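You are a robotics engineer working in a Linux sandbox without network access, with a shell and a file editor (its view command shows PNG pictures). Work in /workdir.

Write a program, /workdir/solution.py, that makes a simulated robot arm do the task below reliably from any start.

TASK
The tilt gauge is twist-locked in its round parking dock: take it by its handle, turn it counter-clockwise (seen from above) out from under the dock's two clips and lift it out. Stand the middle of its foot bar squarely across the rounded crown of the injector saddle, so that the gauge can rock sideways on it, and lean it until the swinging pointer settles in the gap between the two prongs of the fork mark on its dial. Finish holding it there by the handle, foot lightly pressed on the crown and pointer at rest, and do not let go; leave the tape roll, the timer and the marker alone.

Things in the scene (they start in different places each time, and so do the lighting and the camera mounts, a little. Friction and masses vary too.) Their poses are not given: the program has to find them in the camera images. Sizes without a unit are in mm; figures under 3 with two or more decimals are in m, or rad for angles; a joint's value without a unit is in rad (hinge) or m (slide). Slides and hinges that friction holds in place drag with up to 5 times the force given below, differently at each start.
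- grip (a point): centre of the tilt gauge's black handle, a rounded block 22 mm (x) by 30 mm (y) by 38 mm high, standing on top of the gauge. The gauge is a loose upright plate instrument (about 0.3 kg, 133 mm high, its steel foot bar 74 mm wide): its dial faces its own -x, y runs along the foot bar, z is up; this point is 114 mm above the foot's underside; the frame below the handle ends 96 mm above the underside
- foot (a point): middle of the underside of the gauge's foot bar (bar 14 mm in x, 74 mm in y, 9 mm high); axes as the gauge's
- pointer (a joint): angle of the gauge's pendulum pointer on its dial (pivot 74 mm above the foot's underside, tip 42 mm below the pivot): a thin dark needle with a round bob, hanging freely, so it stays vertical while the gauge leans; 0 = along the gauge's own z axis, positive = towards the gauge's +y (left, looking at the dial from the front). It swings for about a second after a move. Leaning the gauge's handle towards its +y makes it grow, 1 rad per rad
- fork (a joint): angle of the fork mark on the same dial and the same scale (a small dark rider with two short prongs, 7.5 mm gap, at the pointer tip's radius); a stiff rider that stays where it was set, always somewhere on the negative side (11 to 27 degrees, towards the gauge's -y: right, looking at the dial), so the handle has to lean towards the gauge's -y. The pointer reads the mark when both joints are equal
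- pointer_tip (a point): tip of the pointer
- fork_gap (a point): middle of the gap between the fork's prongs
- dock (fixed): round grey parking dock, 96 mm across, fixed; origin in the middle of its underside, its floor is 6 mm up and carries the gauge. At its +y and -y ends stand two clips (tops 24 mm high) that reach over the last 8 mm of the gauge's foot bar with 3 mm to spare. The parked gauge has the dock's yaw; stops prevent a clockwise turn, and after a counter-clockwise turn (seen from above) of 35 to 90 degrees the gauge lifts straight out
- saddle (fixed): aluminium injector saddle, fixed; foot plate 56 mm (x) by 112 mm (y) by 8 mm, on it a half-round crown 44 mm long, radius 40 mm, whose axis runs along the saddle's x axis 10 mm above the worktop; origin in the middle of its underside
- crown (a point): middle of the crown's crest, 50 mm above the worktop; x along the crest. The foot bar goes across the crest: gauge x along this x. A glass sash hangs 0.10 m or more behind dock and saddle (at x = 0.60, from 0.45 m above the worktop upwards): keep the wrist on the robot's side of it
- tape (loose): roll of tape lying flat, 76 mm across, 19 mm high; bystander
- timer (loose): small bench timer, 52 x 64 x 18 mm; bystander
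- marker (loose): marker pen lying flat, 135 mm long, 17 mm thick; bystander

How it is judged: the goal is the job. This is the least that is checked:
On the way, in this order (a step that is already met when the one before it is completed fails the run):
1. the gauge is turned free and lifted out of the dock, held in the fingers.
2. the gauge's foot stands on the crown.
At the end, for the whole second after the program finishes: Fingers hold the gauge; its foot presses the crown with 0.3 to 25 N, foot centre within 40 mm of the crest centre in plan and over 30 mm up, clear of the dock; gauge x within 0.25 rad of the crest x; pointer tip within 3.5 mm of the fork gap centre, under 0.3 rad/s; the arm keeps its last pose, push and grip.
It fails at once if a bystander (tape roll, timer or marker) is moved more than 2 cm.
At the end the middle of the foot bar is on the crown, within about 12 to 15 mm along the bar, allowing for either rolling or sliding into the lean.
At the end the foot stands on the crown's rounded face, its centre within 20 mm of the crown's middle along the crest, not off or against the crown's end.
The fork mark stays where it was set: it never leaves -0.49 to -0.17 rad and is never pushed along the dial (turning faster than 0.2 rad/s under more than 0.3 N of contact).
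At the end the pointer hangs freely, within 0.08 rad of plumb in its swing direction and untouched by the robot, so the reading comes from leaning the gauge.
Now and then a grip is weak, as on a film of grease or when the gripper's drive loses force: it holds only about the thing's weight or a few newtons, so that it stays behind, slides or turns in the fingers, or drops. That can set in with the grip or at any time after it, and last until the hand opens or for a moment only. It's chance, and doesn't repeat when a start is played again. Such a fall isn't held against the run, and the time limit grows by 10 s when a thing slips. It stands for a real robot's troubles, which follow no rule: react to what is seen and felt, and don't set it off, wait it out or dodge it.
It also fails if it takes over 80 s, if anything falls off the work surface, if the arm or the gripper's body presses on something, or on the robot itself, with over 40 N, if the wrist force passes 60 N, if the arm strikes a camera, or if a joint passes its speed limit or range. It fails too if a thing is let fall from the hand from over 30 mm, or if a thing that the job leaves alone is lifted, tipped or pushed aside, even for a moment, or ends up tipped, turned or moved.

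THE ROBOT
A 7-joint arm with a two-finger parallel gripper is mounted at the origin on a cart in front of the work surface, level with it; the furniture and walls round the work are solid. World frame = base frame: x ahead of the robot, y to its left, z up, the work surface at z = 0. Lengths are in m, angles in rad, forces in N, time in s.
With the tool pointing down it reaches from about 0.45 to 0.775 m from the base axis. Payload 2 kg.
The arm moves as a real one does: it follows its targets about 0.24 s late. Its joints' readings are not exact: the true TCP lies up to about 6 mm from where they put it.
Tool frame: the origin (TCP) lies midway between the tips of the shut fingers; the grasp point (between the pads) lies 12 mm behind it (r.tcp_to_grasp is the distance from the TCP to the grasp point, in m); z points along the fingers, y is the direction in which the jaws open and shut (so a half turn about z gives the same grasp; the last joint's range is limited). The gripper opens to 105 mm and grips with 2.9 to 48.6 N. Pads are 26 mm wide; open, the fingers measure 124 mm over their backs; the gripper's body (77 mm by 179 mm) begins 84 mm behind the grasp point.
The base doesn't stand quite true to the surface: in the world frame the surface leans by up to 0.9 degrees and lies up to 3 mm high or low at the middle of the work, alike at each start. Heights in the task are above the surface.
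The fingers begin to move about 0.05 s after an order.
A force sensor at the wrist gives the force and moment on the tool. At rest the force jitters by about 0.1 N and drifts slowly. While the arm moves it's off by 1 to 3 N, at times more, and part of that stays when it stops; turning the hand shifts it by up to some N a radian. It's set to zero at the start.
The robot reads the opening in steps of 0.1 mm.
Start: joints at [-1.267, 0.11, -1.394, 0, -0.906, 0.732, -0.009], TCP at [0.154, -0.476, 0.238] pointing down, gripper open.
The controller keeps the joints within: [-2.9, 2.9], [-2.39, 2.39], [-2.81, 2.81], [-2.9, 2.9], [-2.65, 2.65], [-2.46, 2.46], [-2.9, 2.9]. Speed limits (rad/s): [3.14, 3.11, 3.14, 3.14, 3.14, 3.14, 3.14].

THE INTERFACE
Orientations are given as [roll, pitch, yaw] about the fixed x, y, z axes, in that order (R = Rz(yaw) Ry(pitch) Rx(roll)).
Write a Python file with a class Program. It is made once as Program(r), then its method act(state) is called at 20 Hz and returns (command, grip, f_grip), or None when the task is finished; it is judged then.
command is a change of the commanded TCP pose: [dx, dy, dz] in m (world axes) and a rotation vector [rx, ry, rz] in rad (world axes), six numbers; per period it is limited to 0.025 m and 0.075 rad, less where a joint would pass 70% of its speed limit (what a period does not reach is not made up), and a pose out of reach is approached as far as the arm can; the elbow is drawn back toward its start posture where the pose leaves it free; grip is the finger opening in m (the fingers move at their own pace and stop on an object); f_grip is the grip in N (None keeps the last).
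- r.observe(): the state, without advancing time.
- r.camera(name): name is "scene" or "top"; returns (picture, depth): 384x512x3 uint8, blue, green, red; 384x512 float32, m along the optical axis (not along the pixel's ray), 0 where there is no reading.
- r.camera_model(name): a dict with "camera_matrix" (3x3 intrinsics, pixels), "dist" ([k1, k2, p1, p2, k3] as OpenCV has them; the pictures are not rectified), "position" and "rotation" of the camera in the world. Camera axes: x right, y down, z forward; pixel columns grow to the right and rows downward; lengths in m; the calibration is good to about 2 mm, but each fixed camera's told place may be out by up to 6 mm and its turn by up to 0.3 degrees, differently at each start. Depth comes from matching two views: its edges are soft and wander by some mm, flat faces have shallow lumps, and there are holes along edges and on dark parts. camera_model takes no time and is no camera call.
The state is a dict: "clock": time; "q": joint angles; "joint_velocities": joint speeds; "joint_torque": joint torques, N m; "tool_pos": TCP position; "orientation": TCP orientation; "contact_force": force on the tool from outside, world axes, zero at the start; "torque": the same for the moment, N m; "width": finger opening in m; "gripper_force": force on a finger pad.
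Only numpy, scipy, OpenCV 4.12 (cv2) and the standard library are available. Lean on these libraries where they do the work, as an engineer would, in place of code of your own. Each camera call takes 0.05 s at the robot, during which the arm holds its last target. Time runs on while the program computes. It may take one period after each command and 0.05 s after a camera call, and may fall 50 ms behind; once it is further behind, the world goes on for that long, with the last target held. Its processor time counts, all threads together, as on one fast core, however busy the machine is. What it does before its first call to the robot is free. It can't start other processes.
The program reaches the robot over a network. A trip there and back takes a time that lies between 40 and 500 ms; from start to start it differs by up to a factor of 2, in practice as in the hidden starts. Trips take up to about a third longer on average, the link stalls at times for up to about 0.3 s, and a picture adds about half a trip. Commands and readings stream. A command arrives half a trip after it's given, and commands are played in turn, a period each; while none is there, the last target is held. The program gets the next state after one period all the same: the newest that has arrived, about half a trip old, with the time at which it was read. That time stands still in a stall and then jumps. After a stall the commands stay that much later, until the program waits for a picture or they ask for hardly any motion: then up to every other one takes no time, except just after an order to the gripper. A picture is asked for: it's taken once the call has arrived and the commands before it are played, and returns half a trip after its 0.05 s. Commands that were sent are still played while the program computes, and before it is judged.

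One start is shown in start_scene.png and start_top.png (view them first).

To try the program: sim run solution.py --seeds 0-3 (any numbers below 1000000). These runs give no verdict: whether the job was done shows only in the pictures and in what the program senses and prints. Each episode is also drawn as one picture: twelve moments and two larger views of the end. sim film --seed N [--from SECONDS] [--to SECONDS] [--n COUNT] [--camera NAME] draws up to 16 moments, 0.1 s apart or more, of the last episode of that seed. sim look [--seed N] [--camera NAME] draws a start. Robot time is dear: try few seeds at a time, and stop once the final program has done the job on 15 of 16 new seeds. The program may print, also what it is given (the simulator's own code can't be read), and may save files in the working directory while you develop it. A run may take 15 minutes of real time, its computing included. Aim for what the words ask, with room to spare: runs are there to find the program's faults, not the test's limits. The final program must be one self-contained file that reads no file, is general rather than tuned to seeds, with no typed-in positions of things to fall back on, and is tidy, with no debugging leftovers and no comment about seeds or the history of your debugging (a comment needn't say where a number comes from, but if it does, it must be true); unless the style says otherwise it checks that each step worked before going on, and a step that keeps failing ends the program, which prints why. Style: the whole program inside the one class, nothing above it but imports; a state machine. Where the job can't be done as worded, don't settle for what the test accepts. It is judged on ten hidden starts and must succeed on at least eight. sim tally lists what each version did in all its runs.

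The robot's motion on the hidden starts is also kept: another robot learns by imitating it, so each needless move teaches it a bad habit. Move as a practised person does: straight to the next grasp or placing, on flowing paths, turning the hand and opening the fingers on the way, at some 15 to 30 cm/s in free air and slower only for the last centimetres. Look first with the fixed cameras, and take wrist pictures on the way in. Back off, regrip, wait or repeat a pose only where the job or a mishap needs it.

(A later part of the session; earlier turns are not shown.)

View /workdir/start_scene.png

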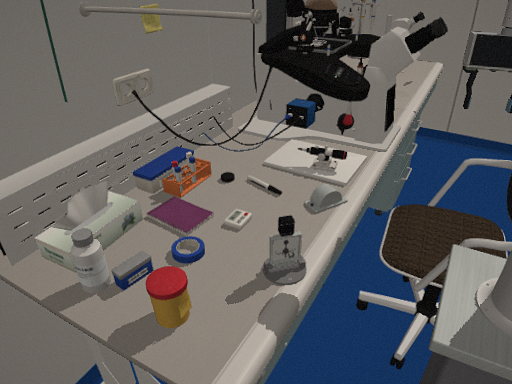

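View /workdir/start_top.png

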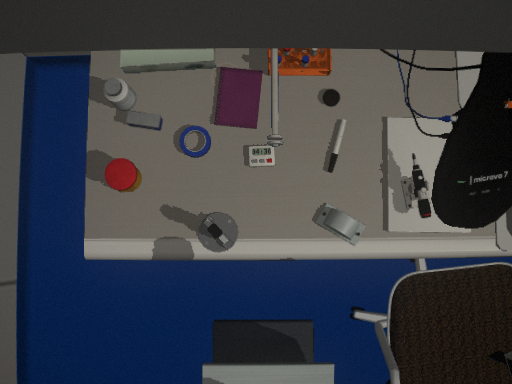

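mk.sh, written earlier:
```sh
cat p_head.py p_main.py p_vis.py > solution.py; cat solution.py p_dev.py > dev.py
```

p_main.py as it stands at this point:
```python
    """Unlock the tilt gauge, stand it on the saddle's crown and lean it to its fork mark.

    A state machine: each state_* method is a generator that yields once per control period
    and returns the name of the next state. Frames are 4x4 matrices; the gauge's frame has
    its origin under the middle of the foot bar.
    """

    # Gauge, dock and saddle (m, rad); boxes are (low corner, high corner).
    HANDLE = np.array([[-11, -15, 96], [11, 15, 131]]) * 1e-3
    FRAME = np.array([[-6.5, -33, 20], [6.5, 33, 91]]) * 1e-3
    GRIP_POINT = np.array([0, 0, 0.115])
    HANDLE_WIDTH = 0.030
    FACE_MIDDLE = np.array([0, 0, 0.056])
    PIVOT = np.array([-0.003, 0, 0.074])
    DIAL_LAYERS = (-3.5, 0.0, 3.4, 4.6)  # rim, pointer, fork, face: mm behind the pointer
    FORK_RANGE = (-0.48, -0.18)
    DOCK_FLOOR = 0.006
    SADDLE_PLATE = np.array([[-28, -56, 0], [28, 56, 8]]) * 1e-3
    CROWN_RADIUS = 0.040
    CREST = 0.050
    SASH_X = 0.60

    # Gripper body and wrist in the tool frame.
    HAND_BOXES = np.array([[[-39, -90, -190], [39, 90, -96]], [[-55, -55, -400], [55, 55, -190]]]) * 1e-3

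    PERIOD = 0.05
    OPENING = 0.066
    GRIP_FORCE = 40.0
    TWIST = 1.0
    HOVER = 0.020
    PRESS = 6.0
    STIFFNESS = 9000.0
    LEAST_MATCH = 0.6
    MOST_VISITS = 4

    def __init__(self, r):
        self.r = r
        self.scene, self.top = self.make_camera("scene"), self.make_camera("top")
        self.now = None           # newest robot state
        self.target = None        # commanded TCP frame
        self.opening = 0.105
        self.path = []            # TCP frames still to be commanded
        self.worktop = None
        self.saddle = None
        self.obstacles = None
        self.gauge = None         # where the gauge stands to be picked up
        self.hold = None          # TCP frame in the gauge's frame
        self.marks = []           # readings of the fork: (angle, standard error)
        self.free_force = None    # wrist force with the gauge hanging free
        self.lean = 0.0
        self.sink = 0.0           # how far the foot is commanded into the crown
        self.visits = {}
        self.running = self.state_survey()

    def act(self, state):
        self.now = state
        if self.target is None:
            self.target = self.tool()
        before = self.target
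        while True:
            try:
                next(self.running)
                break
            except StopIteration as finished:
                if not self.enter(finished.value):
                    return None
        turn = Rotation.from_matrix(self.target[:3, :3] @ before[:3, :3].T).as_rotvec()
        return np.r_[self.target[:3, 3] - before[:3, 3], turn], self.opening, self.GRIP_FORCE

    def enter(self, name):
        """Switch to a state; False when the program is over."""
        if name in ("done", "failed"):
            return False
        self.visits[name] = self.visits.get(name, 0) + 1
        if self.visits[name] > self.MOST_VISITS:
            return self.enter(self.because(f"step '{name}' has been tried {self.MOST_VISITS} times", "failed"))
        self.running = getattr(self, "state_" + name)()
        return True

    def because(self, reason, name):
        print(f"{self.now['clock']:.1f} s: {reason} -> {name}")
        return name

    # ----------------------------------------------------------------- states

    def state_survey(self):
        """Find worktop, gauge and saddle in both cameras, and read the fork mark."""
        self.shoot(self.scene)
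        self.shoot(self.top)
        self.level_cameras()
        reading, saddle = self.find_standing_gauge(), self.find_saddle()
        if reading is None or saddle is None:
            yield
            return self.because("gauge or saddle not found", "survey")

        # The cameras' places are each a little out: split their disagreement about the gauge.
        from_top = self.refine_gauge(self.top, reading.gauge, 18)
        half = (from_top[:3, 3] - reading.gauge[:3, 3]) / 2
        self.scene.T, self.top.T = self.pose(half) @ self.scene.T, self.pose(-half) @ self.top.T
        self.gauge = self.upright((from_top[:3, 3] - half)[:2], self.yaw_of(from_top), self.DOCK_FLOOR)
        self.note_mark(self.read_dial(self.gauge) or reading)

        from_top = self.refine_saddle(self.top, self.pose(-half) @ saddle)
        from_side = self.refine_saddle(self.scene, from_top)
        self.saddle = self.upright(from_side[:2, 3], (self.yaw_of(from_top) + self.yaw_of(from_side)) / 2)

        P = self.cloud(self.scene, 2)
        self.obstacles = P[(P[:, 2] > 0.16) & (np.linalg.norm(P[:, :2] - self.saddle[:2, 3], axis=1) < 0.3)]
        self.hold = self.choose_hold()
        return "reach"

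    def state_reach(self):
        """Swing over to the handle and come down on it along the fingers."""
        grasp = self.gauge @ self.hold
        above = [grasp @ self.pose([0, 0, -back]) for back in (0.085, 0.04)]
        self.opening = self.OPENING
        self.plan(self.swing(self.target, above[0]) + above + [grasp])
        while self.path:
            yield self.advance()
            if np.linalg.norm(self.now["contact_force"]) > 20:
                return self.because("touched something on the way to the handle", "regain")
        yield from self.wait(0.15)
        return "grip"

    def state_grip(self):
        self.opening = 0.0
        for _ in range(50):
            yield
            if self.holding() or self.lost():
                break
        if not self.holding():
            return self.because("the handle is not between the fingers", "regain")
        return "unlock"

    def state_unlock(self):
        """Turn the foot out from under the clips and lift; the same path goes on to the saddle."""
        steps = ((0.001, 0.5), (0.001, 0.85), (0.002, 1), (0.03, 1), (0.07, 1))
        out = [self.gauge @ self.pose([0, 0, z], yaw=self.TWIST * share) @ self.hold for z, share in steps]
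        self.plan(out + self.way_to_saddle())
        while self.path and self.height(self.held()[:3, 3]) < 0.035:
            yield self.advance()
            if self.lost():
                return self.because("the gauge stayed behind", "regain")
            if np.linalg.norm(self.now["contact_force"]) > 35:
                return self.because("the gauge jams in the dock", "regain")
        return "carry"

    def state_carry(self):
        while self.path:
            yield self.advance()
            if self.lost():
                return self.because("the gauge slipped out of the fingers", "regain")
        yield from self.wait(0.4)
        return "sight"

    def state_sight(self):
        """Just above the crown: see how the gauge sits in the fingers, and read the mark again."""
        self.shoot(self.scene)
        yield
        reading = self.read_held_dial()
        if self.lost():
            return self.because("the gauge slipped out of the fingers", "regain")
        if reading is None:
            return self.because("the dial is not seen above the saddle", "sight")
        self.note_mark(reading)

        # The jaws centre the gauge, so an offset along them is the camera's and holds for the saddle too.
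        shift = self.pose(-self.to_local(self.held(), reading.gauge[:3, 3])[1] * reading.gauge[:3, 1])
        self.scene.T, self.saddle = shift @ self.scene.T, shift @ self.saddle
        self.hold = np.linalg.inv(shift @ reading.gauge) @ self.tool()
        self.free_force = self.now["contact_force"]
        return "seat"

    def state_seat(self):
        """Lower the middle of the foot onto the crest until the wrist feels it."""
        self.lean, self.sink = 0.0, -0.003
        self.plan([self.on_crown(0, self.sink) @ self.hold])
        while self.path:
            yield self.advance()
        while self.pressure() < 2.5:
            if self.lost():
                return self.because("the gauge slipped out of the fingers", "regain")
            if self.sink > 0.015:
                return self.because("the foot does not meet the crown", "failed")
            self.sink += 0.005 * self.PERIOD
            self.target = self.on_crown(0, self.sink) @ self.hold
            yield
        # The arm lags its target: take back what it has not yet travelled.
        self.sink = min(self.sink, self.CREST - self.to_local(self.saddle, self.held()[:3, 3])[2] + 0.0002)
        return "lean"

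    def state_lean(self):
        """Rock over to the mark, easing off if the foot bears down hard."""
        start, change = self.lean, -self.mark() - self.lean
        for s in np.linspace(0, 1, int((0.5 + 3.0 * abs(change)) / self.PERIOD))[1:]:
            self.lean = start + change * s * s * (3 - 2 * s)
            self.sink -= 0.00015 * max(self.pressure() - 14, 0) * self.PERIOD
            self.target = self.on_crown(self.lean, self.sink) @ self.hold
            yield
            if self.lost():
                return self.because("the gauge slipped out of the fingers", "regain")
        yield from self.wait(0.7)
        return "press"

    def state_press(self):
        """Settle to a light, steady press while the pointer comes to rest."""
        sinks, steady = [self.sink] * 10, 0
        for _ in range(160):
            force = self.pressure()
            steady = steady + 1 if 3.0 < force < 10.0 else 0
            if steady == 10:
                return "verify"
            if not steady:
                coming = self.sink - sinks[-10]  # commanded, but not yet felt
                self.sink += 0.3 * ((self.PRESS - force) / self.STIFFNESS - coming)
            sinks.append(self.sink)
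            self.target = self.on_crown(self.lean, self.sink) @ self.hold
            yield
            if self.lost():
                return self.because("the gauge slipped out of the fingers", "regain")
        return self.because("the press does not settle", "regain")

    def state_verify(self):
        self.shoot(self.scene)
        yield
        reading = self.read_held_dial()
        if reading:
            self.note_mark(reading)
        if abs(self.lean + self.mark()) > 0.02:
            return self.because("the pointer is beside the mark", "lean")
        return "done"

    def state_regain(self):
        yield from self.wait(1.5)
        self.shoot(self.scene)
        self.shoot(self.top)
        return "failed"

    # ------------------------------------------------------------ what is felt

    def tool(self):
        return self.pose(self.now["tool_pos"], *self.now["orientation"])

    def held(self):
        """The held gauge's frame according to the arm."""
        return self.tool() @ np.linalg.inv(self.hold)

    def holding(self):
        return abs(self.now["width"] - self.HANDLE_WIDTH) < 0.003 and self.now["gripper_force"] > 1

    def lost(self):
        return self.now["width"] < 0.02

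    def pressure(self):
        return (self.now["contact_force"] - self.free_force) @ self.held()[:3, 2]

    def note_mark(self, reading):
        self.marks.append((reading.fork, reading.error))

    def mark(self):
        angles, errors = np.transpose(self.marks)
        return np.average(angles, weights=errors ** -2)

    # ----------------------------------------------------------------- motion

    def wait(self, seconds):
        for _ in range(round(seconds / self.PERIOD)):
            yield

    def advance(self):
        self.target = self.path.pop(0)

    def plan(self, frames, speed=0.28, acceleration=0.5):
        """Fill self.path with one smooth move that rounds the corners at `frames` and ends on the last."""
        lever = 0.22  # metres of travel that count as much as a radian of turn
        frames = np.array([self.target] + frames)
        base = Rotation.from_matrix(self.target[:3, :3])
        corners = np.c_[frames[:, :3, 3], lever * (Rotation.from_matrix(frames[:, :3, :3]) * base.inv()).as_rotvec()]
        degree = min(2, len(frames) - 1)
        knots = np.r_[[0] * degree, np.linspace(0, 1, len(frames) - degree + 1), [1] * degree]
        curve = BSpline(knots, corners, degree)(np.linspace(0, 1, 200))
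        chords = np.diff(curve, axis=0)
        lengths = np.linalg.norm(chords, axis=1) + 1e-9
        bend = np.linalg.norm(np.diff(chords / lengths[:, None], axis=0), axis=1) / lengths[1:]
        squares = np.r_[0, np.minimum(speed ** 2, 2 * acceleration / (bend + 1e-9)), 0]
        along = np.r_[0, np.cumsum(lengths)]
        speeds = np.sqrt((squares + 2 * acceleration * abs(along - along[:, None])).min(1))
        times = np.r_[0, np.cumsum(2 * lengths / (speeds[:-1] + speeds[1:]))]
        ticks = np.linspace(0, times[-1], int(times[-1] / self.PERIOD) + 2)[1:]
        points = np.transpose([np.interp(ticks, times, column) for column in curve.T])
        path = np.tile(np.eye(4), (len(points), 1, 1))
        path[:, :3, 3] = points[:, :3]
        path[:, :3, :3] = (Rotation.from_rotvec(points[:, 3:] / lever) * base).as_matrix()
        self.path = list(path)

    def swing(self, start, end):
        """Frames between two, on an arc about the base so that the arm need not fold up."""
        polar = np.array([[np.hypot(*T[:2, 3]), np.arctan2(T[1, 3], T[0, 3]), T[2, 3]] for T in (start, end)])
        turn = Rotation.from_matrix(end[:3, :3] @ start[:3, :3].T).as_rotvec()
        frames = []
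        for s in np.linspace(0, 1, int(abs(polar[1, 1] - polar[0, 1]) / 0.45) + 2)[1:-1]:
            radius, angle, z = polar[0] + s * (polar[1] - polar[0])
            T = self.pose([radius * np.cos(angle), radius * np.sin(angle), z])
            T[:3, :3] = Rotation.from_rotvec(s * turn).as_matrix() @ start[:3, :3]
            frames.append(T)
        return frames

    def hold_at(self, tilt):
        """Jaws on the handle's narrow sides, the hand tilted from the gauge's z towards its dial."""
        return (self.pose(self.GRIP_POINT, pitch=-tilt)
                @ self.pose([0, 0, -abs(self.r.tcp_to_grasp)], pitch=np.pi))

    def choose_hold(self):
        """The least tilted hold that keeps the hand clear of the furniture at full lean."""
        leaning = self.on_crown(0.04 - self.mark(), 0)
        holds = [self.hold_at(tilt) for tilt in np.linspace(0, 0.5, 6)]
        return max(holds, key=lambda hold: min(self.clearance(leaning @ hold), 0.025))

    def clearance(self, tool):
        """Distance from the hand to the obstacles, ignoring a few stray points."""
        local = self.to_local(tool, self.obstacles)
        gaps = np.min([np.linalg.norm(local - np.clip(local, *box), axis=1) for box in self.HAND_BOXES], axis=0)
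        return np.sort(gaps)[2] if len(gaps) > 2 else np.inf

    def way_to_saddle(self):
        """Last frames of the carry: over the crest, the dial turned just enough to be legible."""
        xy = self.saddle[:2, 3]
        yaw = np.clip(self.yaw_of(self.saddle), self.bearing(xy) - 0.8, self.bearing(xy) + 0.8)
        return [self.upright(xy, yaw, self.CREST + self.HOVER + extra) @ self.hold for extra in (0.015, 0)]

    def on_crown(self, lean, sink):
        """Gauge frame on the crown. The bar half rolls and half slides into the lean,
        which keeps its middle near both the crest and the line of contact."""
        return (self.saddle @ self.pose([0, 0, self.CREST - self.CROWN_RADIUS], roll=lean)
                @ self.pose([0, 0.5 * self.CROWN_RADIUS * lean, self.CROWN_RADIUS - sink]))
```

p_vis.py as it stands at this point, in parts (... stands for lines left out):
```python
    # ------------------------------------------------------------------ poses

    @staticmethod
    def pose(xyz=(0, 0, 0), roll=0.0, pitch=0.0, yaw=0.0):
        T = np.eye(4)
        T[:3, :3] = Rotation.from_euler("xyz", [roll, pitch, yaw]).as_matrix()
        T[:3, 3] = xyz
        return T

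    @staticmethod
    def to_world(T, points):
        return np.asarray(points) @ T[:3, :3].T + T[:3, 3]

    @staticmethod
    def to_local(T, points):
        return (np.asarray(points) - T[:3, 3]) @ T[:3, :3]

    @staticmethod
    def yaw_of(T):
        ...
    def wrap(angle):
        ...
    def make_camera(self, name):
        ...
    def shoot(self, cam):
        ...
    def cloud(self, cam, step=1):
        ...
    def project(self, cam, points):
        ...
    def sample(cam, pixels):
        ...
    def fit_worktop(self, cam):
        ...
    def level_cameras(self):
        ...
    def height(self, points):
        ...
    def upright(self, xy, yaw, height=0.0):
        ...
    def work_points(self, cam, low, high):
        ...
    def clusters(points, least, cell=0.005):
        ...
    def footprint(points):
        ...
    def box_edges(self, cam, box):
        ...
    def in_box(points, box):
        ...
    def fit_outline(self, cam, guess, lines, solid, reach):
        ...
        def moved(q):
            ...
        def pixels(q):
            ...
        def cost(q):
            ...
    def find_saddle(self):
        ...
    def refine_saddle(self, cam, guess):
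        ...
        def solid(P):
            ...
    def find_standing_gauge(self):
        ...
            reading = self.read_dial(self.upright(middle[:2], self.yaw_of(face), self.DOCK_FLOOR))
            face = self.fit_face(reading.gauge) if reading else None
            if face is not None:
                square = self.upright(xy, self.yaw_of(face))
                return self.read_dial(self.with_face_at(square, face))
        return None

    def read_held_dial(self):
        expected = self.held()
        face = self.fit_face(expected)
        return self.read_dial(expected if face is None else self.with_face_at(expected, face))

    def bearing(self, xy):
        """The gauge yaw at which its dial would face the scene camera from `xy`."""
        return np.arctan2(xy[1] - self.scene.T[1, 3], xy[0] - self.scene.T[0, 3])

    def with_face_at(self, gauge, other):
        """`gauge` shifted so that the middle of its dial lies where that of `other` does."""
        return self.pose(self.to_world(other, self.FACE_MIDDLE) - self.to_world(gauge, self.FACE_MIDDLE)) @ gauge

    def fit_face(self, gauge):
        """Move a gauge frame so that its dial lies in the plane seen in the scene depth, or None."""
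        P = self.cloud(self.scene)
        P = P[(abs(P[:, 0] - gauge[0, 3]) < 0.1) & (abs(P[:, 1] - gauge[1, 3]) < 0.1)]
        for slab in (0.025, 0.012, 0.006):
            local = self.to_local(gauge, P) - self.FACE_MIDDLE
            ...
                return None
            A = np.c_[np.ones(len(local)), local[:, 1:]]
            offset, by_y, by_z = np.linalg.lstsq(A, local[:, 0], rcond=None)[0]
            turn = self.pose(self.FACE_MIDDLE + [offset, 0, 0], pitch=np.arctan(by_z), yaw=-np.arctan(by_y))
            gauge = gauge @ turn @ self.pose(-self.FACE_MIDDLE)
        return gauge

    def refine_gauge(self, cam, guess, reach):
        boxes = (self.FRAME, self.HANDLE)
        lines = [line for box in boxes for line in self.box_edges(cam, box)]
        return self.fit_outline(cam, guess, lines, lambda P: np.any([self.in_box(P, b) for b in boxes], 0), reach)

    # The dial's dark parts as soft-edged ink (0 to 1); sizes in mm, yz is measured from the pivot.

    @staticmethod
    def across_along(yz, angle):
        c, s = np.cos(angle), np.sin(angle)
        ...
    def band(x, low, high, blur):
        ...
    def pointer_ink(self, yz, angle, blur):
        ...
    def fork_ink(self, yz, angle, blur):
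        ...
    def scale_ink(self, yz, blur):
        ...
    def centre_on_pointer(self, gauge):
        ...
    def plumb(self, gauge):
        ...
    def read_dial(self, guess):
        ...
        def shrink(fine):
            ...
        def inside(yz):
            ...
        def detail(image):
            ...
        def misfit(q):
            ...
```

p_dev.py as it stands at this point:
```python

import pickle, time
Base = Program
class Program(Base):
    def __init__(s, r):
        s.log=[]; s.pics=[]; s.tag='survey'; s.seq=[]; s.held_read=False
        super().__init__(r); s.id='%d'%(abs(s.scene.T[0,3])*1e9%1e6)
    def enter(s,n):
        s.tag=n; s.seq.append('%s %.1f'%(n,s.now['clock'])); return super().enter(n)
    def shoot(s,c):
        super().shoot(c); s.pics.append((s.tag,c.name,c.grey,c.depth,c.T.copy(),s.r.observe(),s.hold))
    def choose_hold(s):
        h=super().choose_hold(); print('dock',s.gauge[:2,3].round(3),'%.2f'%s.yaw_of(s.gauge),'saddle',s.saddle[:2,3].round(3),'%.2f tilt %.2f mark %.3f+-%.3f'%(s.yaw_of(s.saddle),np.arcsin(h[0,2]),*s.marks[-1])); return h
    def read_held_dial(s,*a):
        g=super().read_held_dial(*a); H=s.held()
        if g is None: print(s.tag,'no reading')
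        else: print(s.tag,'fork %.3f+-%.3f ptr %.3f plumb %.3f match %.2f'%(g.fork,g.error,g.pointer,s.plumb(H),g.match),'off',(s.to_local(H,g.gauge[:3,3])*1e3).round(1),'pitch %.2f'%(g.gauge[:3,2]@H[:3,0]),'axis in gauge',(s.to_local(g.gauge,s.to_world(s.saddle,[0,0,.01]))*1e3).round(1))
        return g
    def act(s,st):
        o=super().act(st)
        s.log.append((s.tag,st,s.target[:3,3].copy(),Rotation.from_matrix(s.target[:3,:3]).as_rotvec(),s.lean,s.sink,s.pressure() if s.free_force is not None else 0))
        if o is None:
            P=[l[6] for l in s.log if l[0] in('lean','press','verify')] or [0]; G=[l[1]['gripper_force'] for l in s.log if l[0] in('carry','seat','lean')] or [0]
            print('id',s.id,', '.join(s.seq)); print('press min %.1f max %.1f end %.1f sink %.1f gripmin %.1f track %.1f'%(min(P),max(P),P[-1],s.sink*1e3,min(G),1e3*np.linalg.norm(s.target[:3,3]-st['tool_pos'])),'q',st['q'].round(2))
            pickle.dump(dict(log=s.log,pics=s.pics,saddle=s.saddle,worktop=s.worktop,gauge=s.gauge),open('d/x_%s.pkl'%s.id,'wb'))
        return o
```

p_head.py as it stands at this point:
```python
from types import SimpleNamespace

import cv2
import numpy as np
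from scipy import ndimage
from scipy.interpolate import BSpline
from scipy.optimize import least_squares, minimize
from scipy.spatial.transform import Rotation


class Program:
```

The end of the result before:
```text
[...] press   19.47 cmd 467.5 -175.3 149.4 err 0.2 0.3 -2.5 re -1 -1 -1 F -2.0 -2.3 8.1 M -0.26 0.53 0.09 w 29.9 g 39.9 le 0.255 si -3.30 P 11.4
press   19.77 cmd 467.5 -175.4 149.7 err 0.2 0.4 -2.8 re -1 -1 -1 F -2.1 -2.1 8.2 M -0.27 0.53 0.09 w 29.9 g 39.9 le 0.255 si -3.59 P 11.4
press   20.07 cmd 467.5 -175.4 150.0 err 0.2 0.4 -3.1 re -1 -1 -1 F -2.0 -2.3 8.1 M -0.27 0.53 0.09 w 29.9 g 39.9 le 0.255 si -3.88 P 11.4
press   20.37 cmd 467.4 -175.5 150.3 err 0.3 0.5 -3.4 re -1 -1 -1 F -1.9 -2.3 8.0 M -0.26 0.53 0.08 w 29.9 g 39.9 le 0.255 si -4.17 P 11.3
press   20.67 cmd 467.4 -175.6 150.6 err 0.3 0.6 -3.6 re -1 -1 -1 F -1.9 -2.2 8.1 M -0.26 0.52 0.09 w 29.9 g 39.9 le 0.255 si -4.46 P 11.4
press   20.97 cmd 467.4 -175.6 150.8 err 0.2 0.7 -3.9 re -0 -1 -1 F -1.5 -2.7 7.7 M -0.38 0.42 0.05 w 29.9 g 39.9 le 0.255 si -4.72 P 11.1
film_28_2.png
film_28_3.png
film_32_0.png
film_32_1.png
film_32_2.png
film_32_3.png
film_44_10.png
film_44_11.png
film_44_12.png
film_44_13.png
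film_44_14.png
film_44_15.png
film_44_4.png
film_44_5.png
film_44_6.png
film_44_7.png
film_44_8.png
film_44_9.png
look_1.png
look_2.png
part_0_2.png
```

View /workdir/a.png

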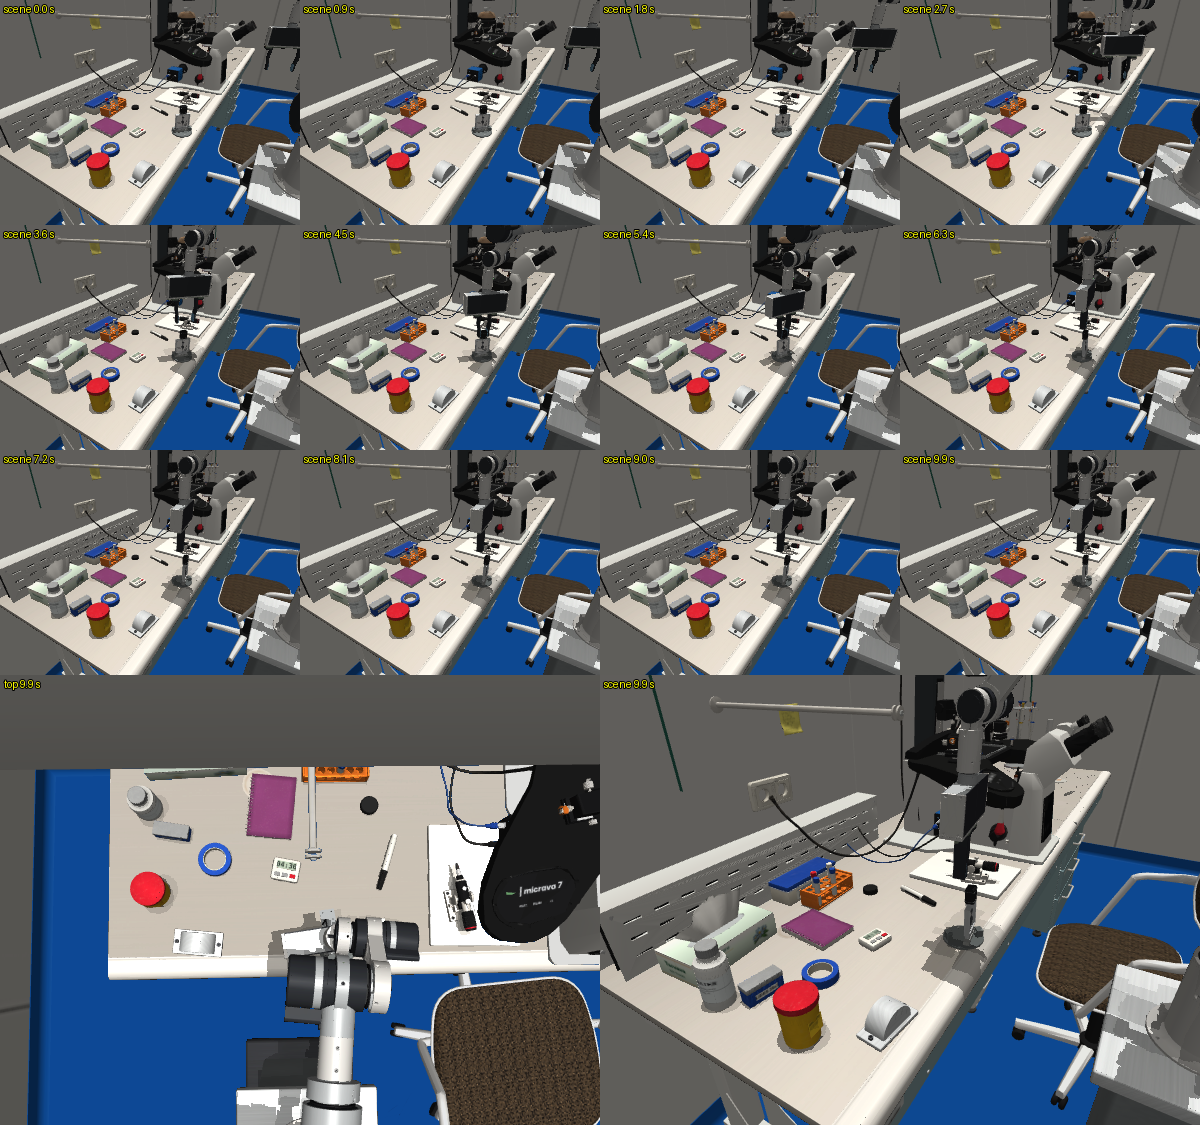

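```bash
cd /workdir; python3 - <<'E'
s=open('p_main.py').read()
a=s.index("        P = self.cloud(self.scene, 2)"); b=s.index("    # ------------------------------------------------------------ what is felt")
s=s[:a]+'''        P = self.cloud(self.scene, 2)
        self.obstacles = P[(P[:, 2] > 0.16) & (np.linalg.norm(P[:, :2] - self.saddle[:2, 3], axis=1) < 0.3)]
        self.first_views = [SimpleNamespace(**vars(cam)) for cam in (self.scene, self.top)]
        self.dock, self.hold = self.gauge, self.choose_hold()
        return "reach"

    def state_reach(self):
        """Swing over to the handle and come down on it along the fingers."""
        self.plan(self.way_down_to(self.gauge @ self.hold))
        self.opening = self.OPENING
        while self.path:
            yield self.advance()
            if np.linalg.norm(self.now["contact_force"]) > 20:
                return self.because("touched something on the way to the handle", "search")
        yield from self.wait(0.15)
        return "grip"

    def state_grip(self):
        if not (yield from self.close(self.FIRM_GRIP)):
            return self.because("the handle is not between the fingers", "search")
        return "unlock"

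    def state_unlock(self):
        """Turn the foot out from under the clips and lift; the same path goes on to the saddle."""
        twist = 0.0
        if np.linalg.norm(self.gauge[:2, 3] - self.dock[:2, 3]) < 0.015:
            twist = np.clip(self.yaw_of(self.dock) + self.TWIST - self.yaw_of(self.gauge), 0, self.TWIST)
        clear = max(self.CARRY_HEIGHT - self.height(self.gauge[:3, 3]), 0.04)
        steps = ((0.001, 0.5), (0.0015, 0.85), (0.002, 1), (0.03, 1), (clear, 1))
        out = [self.gauge @ self.pose([0, 0, z], yaw=twist * share) @ self.hold for z, share in steps]
        self.plan(out + self.way_to_saddle())
        while self.to_local(self.gauge, self.commanded()[:3, 3])[2] < 0.003:
            if self.lost():
                return self.because("the handle slipped out of the fingers", "search")
            if np.linalg.norm(self.now["contact_force"]) > 35:
                return self.because("the gauge jams in the dock", "search")
            if self.weak():
                return self.because("the grip has gone weak", "regrip")
            yield self.advance()
        return "carry"

    def state_carry(self):
        """Follow the planned path to just above the crown, minding the grip."""
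        while self.path:
            yield self.advance()
            if self.lost():
                return self.because("the gauge slipped out of the fingers", "search")
            over_dock = np.linalg.norm(self.commanded()[:2, 3] - self.dock[:2, 3]) < 0.08
            if self.weak() and self.holding() and over_dock:
                return self.because("the grip has gone weak", "put_back")
        yield from self.wait(0.4)
        return "sight"

    def state_sight(self):
        """Just above the crown: see how the gauge sits in the fingers, and read the mark again."""
        self.shoot(self.scene)
        yield
        if self.lost():
            return self.because("the gauge slipped out of the fingers", "search")
        reading = self.read_held_dial()
        if reading is None:
            return self.because("the dial is not seen above the saddle", "put_back")
        self.note_mark(reading)

        # The jaws centre the gauge, so an offset along them is the camera's and holds for the saddle too.
        shift = self.pose(-self.to_local(self.held(), reading.gauge[:3, 3])[1] * reading.gauge[:3, 1])
        for view in (self.scene, self.top, *self.first_views):
            view.T = shift @ view.T
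        self.saddle = shift @ self.saddle
        self.hold = np.linalg.inv(shift @ reading.gauge) @ self.tool()
        pads = self.to_world(self.hold, [0, 0, -abs(self.r.tcp_to_grasp)])
        if np.linalg.norm(pads - self.GRIP_POINT) > 0.015 and not self.weak():
            return self.because("the gauge has slid in the fingers", "put_back")
        self.free_force = self.now["contact_force"]
        return "seat"

    def state_seat(self):
        """Lower the middle of the foot onto the crest until the wrist feels it."""
        self.lean, self.sink = 0.0, -0.002
        yield from self.move([self.on_crown(0, self.sink) @ self.hold])
        while self.pressure() < self.TOUCH or self.true_sink() < -0.006:
            if self.lost():
                return self.because("the gauge slipped out of the fingers", "search")
            if self.sink > 0.018:
                return self.because("the foot does not meet the crown", "lift_off")
            yield self.bear_down(0.005)
        self.sink = min(self.sink, self.true_sink() + 0.0002)  # take back what the arm still lags
        return "lean"

    def state_lean(self):
        """Rock over to the mark with the foot kept on the crown, and let the arm catch up."""
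        start, change = self.lean, -self.mark() - self.lean
        duration = 0.5 + 3.0 * abs(change)
        for t in np.arange(self.PERIOD, duration + 0.8, self.PERIOD):
            s = min(t / duration, 1)
            self.lean = start + change * s * s * (3 - 2 * s)
            yield self.bear_down(np.interp(self.pressure(), [1, self.TOUCH, 18, 35], [0.002, 0, 0, -0.005]))
            if self.lost():
                return self.because("the gauge slipped out of the fingers", "search")
        return "press"

    def state_press(self):
        """Come to a light, steady press while the pointer settles."""
        steady = 0
        for _ in range(200):
            if self.lost():
                return self.because("the gauge slipped out of the fingers", "search")
            steady = steady + 1 if self.pressing() else 0
            if steady == 1:  # leave the arm leaning on the crown, neither digging in nor pulling away
                self.sink = self.true_sink() + 0.0008
            if steady > 10:
                return "verify"
            yield self.bear_down(0 if steady else 0.002 if self.pressure() <= self.TOUCH else -0.004)
        return self.because("the press does not settle", "lift_off")

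    def state_verify(self):
        """Check grip, press, the foot's place and the pointer before finishing."""
        self.shoot(self.scene)
        yield
        reading = self.read_held_dial()
        yield
        if self.lost():
            return self.because("the gauge slipped out of the fingers", "search")
        if reading:
            self.note_mark(reading)
            along_crest = self.to_local(self.saddle, reading.gauge[:3, 3])[0]
            along_bar = self.to_local(reading.gauge, self.crown_axis()[:3, 3])[1]
            if max(abs(along_crest), abs(along_bar)) > 0.013:
                return self.because("the foot is off the middle of the crown", "lift_off")
            if abs(self.lean + self.mark()) > 0.02:
                return self.because("the pointer is beside the mark", "lean")
            if abs(reading.pointer - reading.fork) > 0.02 + 1.5 * reading.error:
                return self.because("the pointer has not settled in the fork", "press")
        elif abs(self.yaw_of(self.saddle) - self.bearing(self.saddle[:2, 3])) < 1.1:
            return self.because("the dial is not where it should be", "lift_off")
        else:
            print("the dial is edge-on to the camera: the lean rests on the earlier readings")
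        if not self.pressing():
            return self.because("the press has changed", "press")
        return "done"

    # -------------------------------------------------------- recovery states

    def state_lift_off(self):
        """Take the gauge off the crown to seat it afresh."""
        self.plan([self.on_crown(self.lean, -0.015) @ self.hold, self.way_to_saddle()[-1]])
        yield self.advance()
        return "carry"

    def state_regrip(self):
        """Open the fingers around the standing gauge and centre them on its handle."""
        yield from self.wait(0.4)
        standing = self.commanded()
        self.gauge = self.upright(standing[:2, 3], self.yaw_of(standing), self.height(self.gauge[:3, 3]))
        yield from self.release()
        self.hold = self.choose_hold()
        yield from self.move([self.gauge @ self.hold])
        yield from self.wait(0.15)
        return "grip"

    def state_put_back(self):
        """Stand a badly held gauge on the dock's floor, turned clear of the clips."""
        self.gauge = self.dock @ self.pose(yaw=self.TWIST)
        here = self.to_local(self.gauge, self.commanded()[:3, 3])
        level = min(here[2], 0.025)
        self.plan([self.gauge @ self.pose([0, 0, z]) @ self.hold for z in (here[2], level)])
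        while self.path or (level > -0.008 and self.now["contact_force"][2] < 1.0):
            if self.path:
                self.advance()
            else:
                level -= 0.012 * self.PERIOD
                self.target = self.gauge @ self.pose([0, 0, level]) @ self.hold
            yield
            if self.lost():
                return self.because("the gauge slipped out of the fingers", "search")
        level = np.clip(self.to_local(self.gauge, self.held()[:3, 3])[2], level, level + 0.008)
        self.target = self.gauge @ self.pose([0, 0, level]) @ self.hold
        return "regrip"

    def state_search(self):
        """Move the empty hand out of both cameras' way and find the gauge again."""
        last = self.held()
        yield from self.release()
        angle = np.arctan2(last[1, 3], last[0, 3]) - 0.6
        aside = self.pose([0.48 * np.cos(angle), 0.48 * np.sin(angle), 0.24], pitch=np.pi, yaw=angle)
        raised = self.target @ self.pose([0, 0, min(self.target[2, 3] - 0.23, -0.01)])
        yield from self.move([raised, *self.swing(raised, aside), aside])
        yield from self.wait(0.2)
        self.shoot(self.scene)
        self.shoot(self.top)
        self.gauge = self.find_lost_gauge(last)
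        if self.gauge is None:
            return self.because("the gauge is nowhere to be taken by its handle", "failed")
        if self.gauge[2, 2] < 0.95:
            return self.because("the gauge has toppled", "raise")
        self.hold = self.choose_hold()
        return "reach"

    def state_raise(self):
        """Pinch a toppled gauge's handle lightly and draw it up over its foot, so that it pivots upright."""
        lying = self.gauge
        handle = self.to_world(lying, self.GRIP_POINT)
        standing = self.upright(lying[:2, 3], self.yaw_of(lying), max(self.height(lying[:3, 3]) - 0.007, 0))
        self.hold = self.hold_at(np.clip(2.5 * (handle[0] + 0.12 - self.SASH_X), 0, 0.45))
        fallen = np.arctan2(*self.to_local(standing, standing[:3, 3] + lying[:3, 2])[[0, 2]])

        def pinching(point):
            return self.pose(point - self.to_world(standing, self.GRIP_POINT)) @ standing @ self.hold

        yield from self.move(self.way_down_to(pinching(handle + [0, 0, 0.016]), 0.16))
        for z in np.arange(0.016, 0.001, -0.0005):
            self.target = pinching(handle + [0, 0, z])
            yield
            if self.now["contact_force"][2] > 4:
                self.target = self.pose([0, 0, self.now["tool_pos"][2] + 0.002 - self.target[2, 3]]) @ self.target
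                break
        yield from self.wait(0.3)
        if not (yield from self.close(self.PIVOT_GRIP)):
            return self.because("the toppled handle is not between the fingers", "search")
        yield from self.move([pinching(self.to_world(standing @ self.pose(pitch=pitch), self.GRIP_POINT)
                                       + [0, 0, 0.009 * abs(np.sin(pitch))])
                              for pitch in np.linspace(fallen, 0, 9)[1:]], speed=0.1)
        yield from self.wait(0.4)
        self.gauge = standing
        return "grip"

'''+s[b:]
s=s.replace('''    def holding(self):''','''    def commanded(self):
        """The frame that the held gauge is being sent to."""
        return self.target @ np.linalg.inv(self.hold)

    def true_sink(self):
        return self.CROWN_RADIUS + self.to_local(self.held(), self.crown_axis()[:3, 3])[2]

    def holding(self):''')
s=s.replace('''        return self.now["width"] < 0.02
''','''        return self.now["width"] < self.HANDLE_WIDTH - 0.005

    def weak(self):
        return max(self.pad_forces) < 0.65 * self.FIRM_GRIP
''')
s=s.replace('''    def note_mark''','''    def pressing(self):
        return self.TOUCH < self.pressure() < self.MOST_PRESS

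    def note_mark''')
s=s.replace('''        angles, errors = np.transpose(self.marks)
        return np.average(angles, weights=errors ** -2)''','''        """The fork's angle: the weighted mean of the readings that agree with the newest."""
        angles, errors = np.transpose(self.marks)
        agree = abs(angles - angles[-1]) < 2.5 * np.hypot(errors, errors[-1])
        return np.average(angles, weights=agree / errors ** 2)''')
s=s.replace('''    def plan(self, frames, speed=0.28, acceleration=0.5):''','''    def move(self, frames, speed=SPEED):
        self.plan(frames, speed)
        while self.path:
            yield self.advance()

    def close(self, force):
        """Shut the fingers; True if they stop on the handle."""
        self.opening, self.squeeze = 0.0, force
        for _ in range(40):
            yield
            if self.lost() or (self.holding() and self.now["gripper_force"] > 0.7 * force):
                break
        return self.holding()

    def release(self):
        self.opening, self.squeeze = self.OPENING, self.FIRM_GRIP
        for _ in range(40):
            yield
            if self.lost() or self.now["width"] > self.HANDLE_WIDTH + 0.008:
                break

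    def plan(self, frames, speed=SPEED, acceleration=0.5):''')
s=s.replace('''    def hold_at(''','''    def way_down_to(self, grasp, height=0.085):
        above = [grasp @ self.pose([0, 0, -back]) for back in (height, 0.04)]
        return self.swing(self.target, above[0]) + above + [grasp]

    def hold_at(''')
s=s[:s.index("    def on_crown")]+'''    def crown_axis(self):
        return self.saddle @ self.pose([0, 0, self.CREST - self.CROWN_RADIUS])

    def on_crown(self, lean, sink):
        """Gauge frame on the crown. The bar half rolls and half slides into the lean,
        which keeps its middle near both the crest and the line of contact."""
        return (self.crown_axis() @ self.pose(roll=lean)
                @ self.pose([0, 0.5 * self.CROWN_RADIUS * lean, self.CROWN_RADIUS - sink]))

    def bear_down(self, speed):
        """Command the present lean, moving the foot into the crown at `speed`."""
        self.sink += speed * self.PERIOD
        self.target = self.on_crown(self.lean, self.sink) @ self.hold

'''
s=s.replace("    GRIP_FORCE = 40.0\n","    FIRM_GRIP = 40.0\n    PIVOT_GRIP = 4.0\n").replace("self.opening, self.GRIP_FORCE","self.opening, self.squeeze")
s=s.replace("    PRESS = 6.0\n    STIFFNESS = 9000.0\n","    TOUCH = 2.5\n    MOST_PRESS = 15.0\n").replace("    HOVER =","    CARRY_HEIGHT = 0.076\n    HOVER =").replace("    OPENING =","    SPEED = 0.28\n    OPENING =")
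s=s.replace("        self.opening = 0.105\n","        self.opening = 0.105\n        self.squeeze = self.FIRM_GRIP\n        self.pad_forces = []      # the last few readings\n")
s=s.replace("        self.now = state\n",'        self.now = state\n        self.pad_forces = self.pad_forces[-1:] + [state["gripper_force"]]\n')
s=s.replace("        self.saddle = None\n","        self.dock = None          # the parked gauge's frame\n        self.saddle = None\n        self.first_views = []     # the cameras with their pictures of the untouched scene\n")
open('p_main.py','w').write(s)

s=open('p_vis.py').read()
s=s.replace('''    @staticmethod
    def wrap(angle):
        return (angle + np.pi) % (2 * np.pi) - np.pi

''','')
s=s.replace('''    def refine_gauge(self, cam, guess, reach):
        boxes = (self.FRAME, self.HANDLE)
        lines = [line for box in boxes for line in self.box_edges(cam, box)]
        return self.fit_outline(cam, guess, lines, lambda P: np.any([self.in_box(P, b) for b in boxes], 0), reach)
''','''    def refine_from_top(self, guess, boxes, reach):
        lines = [line for box in boxes for line in self.box_edges(self.top, box)]
        return self.fit_outline(self.top, guess, lines, lambda P: np.any([self.in_box(P, b) for b in boxes], 0), reach)

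    def new_points(self, cam, near):
        """Points around `near` on the worktop that belong to nothing seen at the start but the gauge."""
        def around(view, low):
            P = self.cloud(view)
            h = self.height(P)
            return P[(np.linalg.norm(P[:, :2] - near, axis=1) < 0.25) & (h > low) & (h < 0.15)]

        old = np.vstack([around(view, 0.004) for view in self.first_views])
        parked = self.in_box(self.to_local(self.dock, old), np.array([[-0.03, -0.045, 0.02], [0.04, 0.045, 0.2]]))
        points = around(cam, 0.007)
        return points[KDTree(old[~parked]).query(points, distance_upper_bound=0.004)[0] > 0.004]

    def find_lost_gauge(self, last):
        """Frame of a gauge that left the fingers at `last`, standing or toppled, or None."""
        groups = self.clusters(np.vstack([self.new_points(cam, last[:2, 3]) for cam in (self.scene, self.top)]), 200)
        if not groups:
            return None
        P = groups[0]
        h = self.height(P)
        if np.percentile(h, 95) > 0.115:
            xy, yaw, _ = self.footprint(P[h > 0.05])
            yaw += np.pi * np.round((self.yaw_of(last) - yaw) / np.pi)
            on_dock = np.linalg.norm(xy - self.dock[:2, 3]) < 0.045
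            gauge = self.upright(xy, yaw, self.DOCK_FLOOR * on_dock)
            for reach in (12, 4):
                gauge = self.refine_from_top(gauge, (self.FRAME, self.HANDLE), reach)
            return gauge
        return self.fit_toppled(P, last)

    def fit_toppled(self, points, last):
        """Frame of a gauge on its front or back: a plane through its points, the black handle at one end."""
        middle = points.mean(0)
        slope = np.linalg.lstsq(points[:, :2] - middle[:2], points[:, 2] - middle[2], rcond=None)[0]
        plane = self.pose(middle - [0, 0, 0.005], np.arctan(slope[1]), -np.arctan(slope[0]))

        offsets = np.dstack([*np.mgrid[-90:91:2, -90:91:2], np.full((91, 91), 8)]) * 1e-3
        patch = ndimage.gaussian_filter(self.sample(self.top, self.project(self.top, self.to_world(plane, offsets))), 4)
        gaps = KDTree(self.to_local(plane, points)[:, :2]).query(offsets[..., :2])[0]
        patch[(gaps > 0.025) | (np.linalg.norm(offsets, axis=-1) < 0.03)] = 255
        handle = offsets[np.unravel_index(np.argmin(patch), patch.shape)]

        # A frame at the handle with x along the gauge's z, in which the gauge's boxes lie flat.
        flat = plane @ self.pose([*handle[:2], 0], yaw=np.arctan2(handle[1], handle[0]))
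        boxes = [(box - self.GRIP_POINT)[:, ::-1] for box in (self.HANDLE, self.FRAME, self.FOOT)]
        for reach in (8, 4):
            flat = self.refine_from_top(flat, boxes, reach)
        gauge = flat @ self.pose(pitch=np.pi / 2) @ self.pose(-self.GRIP_POINT)
        if gauge[:3, 1] @ last[:3, 1] < 0:
            gauge = gauge @ self.pose(yaw=np.pi)
        return gauge if abs(gauge[2, 1]) < 0.45 else None
''')
open('p_vis.py','w').write(s)
E
sed -i 's/self.refine_gauge(self.top, reading.gauge, 18)/self.refine_from_top(reading.gauge, (self.FRAME, self.HANDLE), 18)/; s/^    GRIP_POINT = /    FOOT = np.array([[-7, -37, 0], [7, 37, 9]]) * 1e-3\n&/' p_main.py
sed -i 's/^from scipy.spatial.transform/from scipy.spatial import KDTree\n&/' p_head.py
python3 - <<'E'
s=open('p_vis.py').read()
a=s.index("    def read_held_dial"); b=s.index("    def bearing")
s=s[:a]+'''    def read_held_dial(self):
        """Dial reading of the held gauge, which may have slid or swung between the pads."""
        expected = self.held()
        face = self.fit_face(expected)
        if face is None:
            return self.read_dial(expected)
        moved = np.linalg.inv(expected) @ face
        lever = self.GRIP_POINT[2] - self.FACE_MIDDLE[2]
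        swung = (np.arcsin(moved[0, 2]) - self.to_world(moved, self.FACE_MIDDLE)[0] / lever) / 2
        if abs(swung) > 0.1:
            expected = expected @ self.pose(pitch=swung)
        return self.read_dial(self.with_face_at(expected, face))

'''+s[b:]
open('p_vis.py','w').write(s)
s=open('p_dev.py').read()
s=s.replace("            pickle.dump(","""            P=s.cloud(s.first_views[0],2); s.obstacles=P[(P[:,2]>.17)&(P[:,0]>.42)&(P[:,0]<.7)&(abs(P[:,1])<.6)]
            print('min clearance %.3f %s'%min((s.clearance(s.pose(l[1]['tool_pos'],*l[1]['orientation'])),l[0]) for l in s.log[::5]))
            pickle.dump(""")
s=s.replace("    def act(s,st):","""    def find_lost_gauge(s,l):
        g=super().find_lost_gauge(l); print('lost at',l[:3,3].round(3),'%.2f'%s.yaw_of(l),'found',None if g is None else (g[:3,3].round(3),g[:3,2].round(2),g[:3,1].round(2))); return g
    def act(s,st):""")
open('p_dev.py','w').write(s)
E
cat > go.sh <<'E'
sim run $1 --seeds $2 | grep -v drawn | sed 's/(forces.*limit)//; /printed:/d'
E
sh mk.sh; sh go.sh dev.py 4,7,12,14,16,25
```

```text
seed 4: ran (16.52 s, 0.22 s of it while the program computed)
  peaks : {'wrist_N': 15.81, 'joint_speed': 0.39}
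    dock [0.488 0.183] -0.91 saddle [ 0.48  -0.145] -0.48 tilt 0.00 mark -0.255+-0.009
    sight fork -0.254+-0.025 ptr 0.014 plumb -0.000 match 0.94 off [ 0.   0.4 -0.1] pitch 0.00 axis in gauge [ -0.3  -0.6 -60.8]
    verify fork -0.259+-0.030 ptr -0.262 plumb -0.255 match 0.94 off [ 0.6 -1.7 -0.1] pitch -0.00 axis in gauge [ -0.7  -3.4 -40.5]
    id 370594 reach 0.0, grip 5.1, unlock 5.7, carry 6.9, sight 9.4, seat 9.9, lean 11.2, press 13.2, verify 14.4, done 14.9
    press min -0.3 max 19.2 end 9.5 sink 0.1 gripmin 39.9 track 0.7 q [-0.57  0.16 -1.57  0.25 -0.85  0.6  -0.13]
    min clearance 0.033 reach
seed 7: ran (20.56 s, 0.26 s of it while the program computed)
  peaks : {'wrist_N': 19.78, 'joint_speed': 0.39}
    dock [ 0.475 -0.077] -0.81 saddle [0.482 0.245] -0.07 tilt 0.00 mark -0.348+-0.014
    sight fork -0.356+-0.023 ptr -0.005 plumb 0.001 match 0.88 off [ 0.   0.4 -0.3] pitch 0.00 axis in gauge [  0.3   0.9 -60.5]
    verify fork -0.354+-0.038 ptr -0.339 plumb -0.353 match 0.87 off [-0.8  1.   1.2] pitch -0.00 axis in gauge [ -1.3 -11.6 -40.9]
    16.8 s: the press has changed -> press
    verify fork -0.343+-0.038 ptr -0.323 plumb -0.353 match 0.86 off [-0.1  0.1  0.9] pitch 0.00 axis in gauge [ -1.8  -9.4 -40.7]
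    id 768259 reach 0.0, grip 3.9, unlock 4.4, carry 5.6, sight 8.0, seat 8.4, lean 9.9, press 12.3, verify 16.4, press 16.8, verify 18.6, done 19.1
    press min 3.6 max 22.5 end 12.2 sink 1.1 gripmin 39.9 track 2.6 q [ 0.11  0.12 -1.64  0.36 -0.81  0.52  0.1 ]
    min clearance 0.060 carry
seed 12: ran (17.07 s, 0.25 s of it while the program computed)
  peaks : {'wrist_N': 18.71, 'joint_speed': 0.39}
    dock [ 0.476 -0.165] -0.83 saddle [0.473 0.254] -0.54 tilt 0.00 mark -0.412+-0.016
    sight fork -0.402+-0.014 ptr 0.009 plumb 0.001 match 0.93 off [ 0.1  2.7 -2. ] pitch -0.00 axis in gauge [ -0.5  -1.5 -58.9]
    verify fork -0.400+-0.023 ptr -0.405 plumb -0.406 match 0.91 off [ 1.7 -0.7 -0.3] pitch 0.00 axis in gauge [ -2.9  -6.8 -38.6]
    id 182966 reach 0.0, grip 3.8, unlock 4.3, carry 5.5, sight 8.4, seat 8.9, lean 10.4, press 12.9, verify 15.0, done 15.5
    press min 0.2 max 23.5 end 4.8 sink 1.9 gripmin 39.9 track 1.3 q [ 0.17 -0.13 -1.91  0.34 -0.78  0.33  0.59]
    min clearance 0.055 reach
seed 14: ran (18.89 s, 0.27 s of it while the program computed)
  peaks : {'wrist_N': 17.24, 'joint_speed': 0.39}
    dock [ 0.483 -0.117] -0.42 saddle [0.488 0.163] -0.15 tilt 0.00 mark -0.268+-0.027
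    sight fork -0.271+-0.023 ptr 0.008 plumb 0.001 match 0.90 off [-0.2  3.9  1.5] pitch -0.00 axis in gauge [ -0.1  -3.1 -62.5]
    verify fork -0.282+-0.037 ptr -0.259 plumb -0.270 match 0.90 off [ 1.1 -0.3 -0.9] pitch -0.00 axis in gauge [ -3.7  -5.  -40.4]
    14.0 s: the press has changed -> press
    verify fork -0.286+-0.037 ptr -0.272 plumb -0.270 match 0.91 off [ 0.6  0.8 -0.4] pitch -0.00 axis in gauge [ -3.2  -5.7 -40.8]
    15.8 s: the press has changed -> press
    verify fork -0.280+-0.037 ptr -0.275 plumb -0.270 match 0.91 off [ 0.6  1.  -0.3] pitch -0.00 axis in gauge [ -3.1  -5.9 -41. ]
    id 317496 reach 0.0, grip 4.0, unlock 4.5, carry 5.7, sight 8.2, seat 8.6, lean 9.9, press 12.0, verify 13.5, press 14.0, verify 15.3, press 15.8, verify 16.9, done 17.4
    press min 3.6 max 20.8 end 14.0 sink -0.5 gripmin 39.8 track 2.3 q [ 0.02  0.09 -1.65  0.28 -0.83  0.53  0.13]
    min clearance 0.049 carry
seed 16: ran (23.67 s, 0.22 s of it while the program computed)
  peaks : {'wrist_N': 19.83, 'joint_speed': 0.39}
    dock [ 0.481 -0.196] -0.74 saddle [0.48  0.168] -0.09 tilt 0.00 mark -0.274+-0.017
    sight fork -0.285+-0.023 ptr -0.011 plumb 0.001 match 0.92 off [ 0.1 -0.8 -0.3] pitch -0.00 axis in gauge [ -0.4   1.9 -60.6]
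    verify fork -0.287+-0.041 ptr -0.285 plumb -0.280 match 0.89 off [ 0.7 -1.2  0.5] pitch 0.00 axis in gauge [ -2.8  -8.3 -40.1]
    17.8 s: the press has changed -> press
    verify fork -0.288+-0.041 ptr -0.293 plumb -0.280 match 0.90 off [ 0.7 -1.   0.5] pitch -0.00 axis in gauge [ -2.7  -8.6 -40.1]
    19.9 s: the press has changed -> press
    verify fork -0.291+-0.041 ptr -0.292 plumb -0.280 match 0.90 off [ 1.9 -3.4 -0.8] pitch 0.00 axis in gauge [ -4.   -6.  -38.8]
    id 495424 reach 0.0, grip 3.5, unlock 4.0, carry 5.2, sight 7.8, seat 8.2, lean 9.7, press 11.8, verify 17.3, press 17.8, verify 19.5, press 19.9, verify 21.8, done 22.2
    press min 3.8 max 22.8 end 13.6 sink 1.2 gripmin 40.0 track 3.9 q [ 0.04  0.1  -1.65  0.29 -0.83  0.54  0.07]
    min clearance 0.039 carry
seed 25: ran (15.57 s, 0.24 s of it while the program computed)
  peaks : {'wrist_N': 18.71, 'joint_speed': 0.55}
    dock [0.466 0.097] -0.73 saddle [ 0.461 -0.175] -0.12 tilt 0.30 mark -0.263+-0.013
    sight fork -0.261+-0.026 ptr -0.000 plumb -0.000 match 0.91 off [-3.3 -5.5  1. ] pitch 0.00 axis in gauge [  2.2   5.3 -62.6]
    verify fork -0.239+-0.057 ptr -0.233 plumb -0.256 match 0.89 off [-0.3 -1.8 -0.1] pitch 0.00 axis in gauge [ -4.2   0.6 -41.3]
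    id 599450 reach 0.0, grip 4.8, unlock 5.4, carry 6.5, sight 8.9, seat 9.4, lean 10.9, press 13.0, verify 13.5, done 14.0
    press min 2.4 max 15.9 end 12.1 sink -0.6 gripmin 40.0 track 4.4 q [-0.72  0.05 -1.75  0.4  -0.79  0.46 -0.66]
    min clearance 0.031 press
6 run
```

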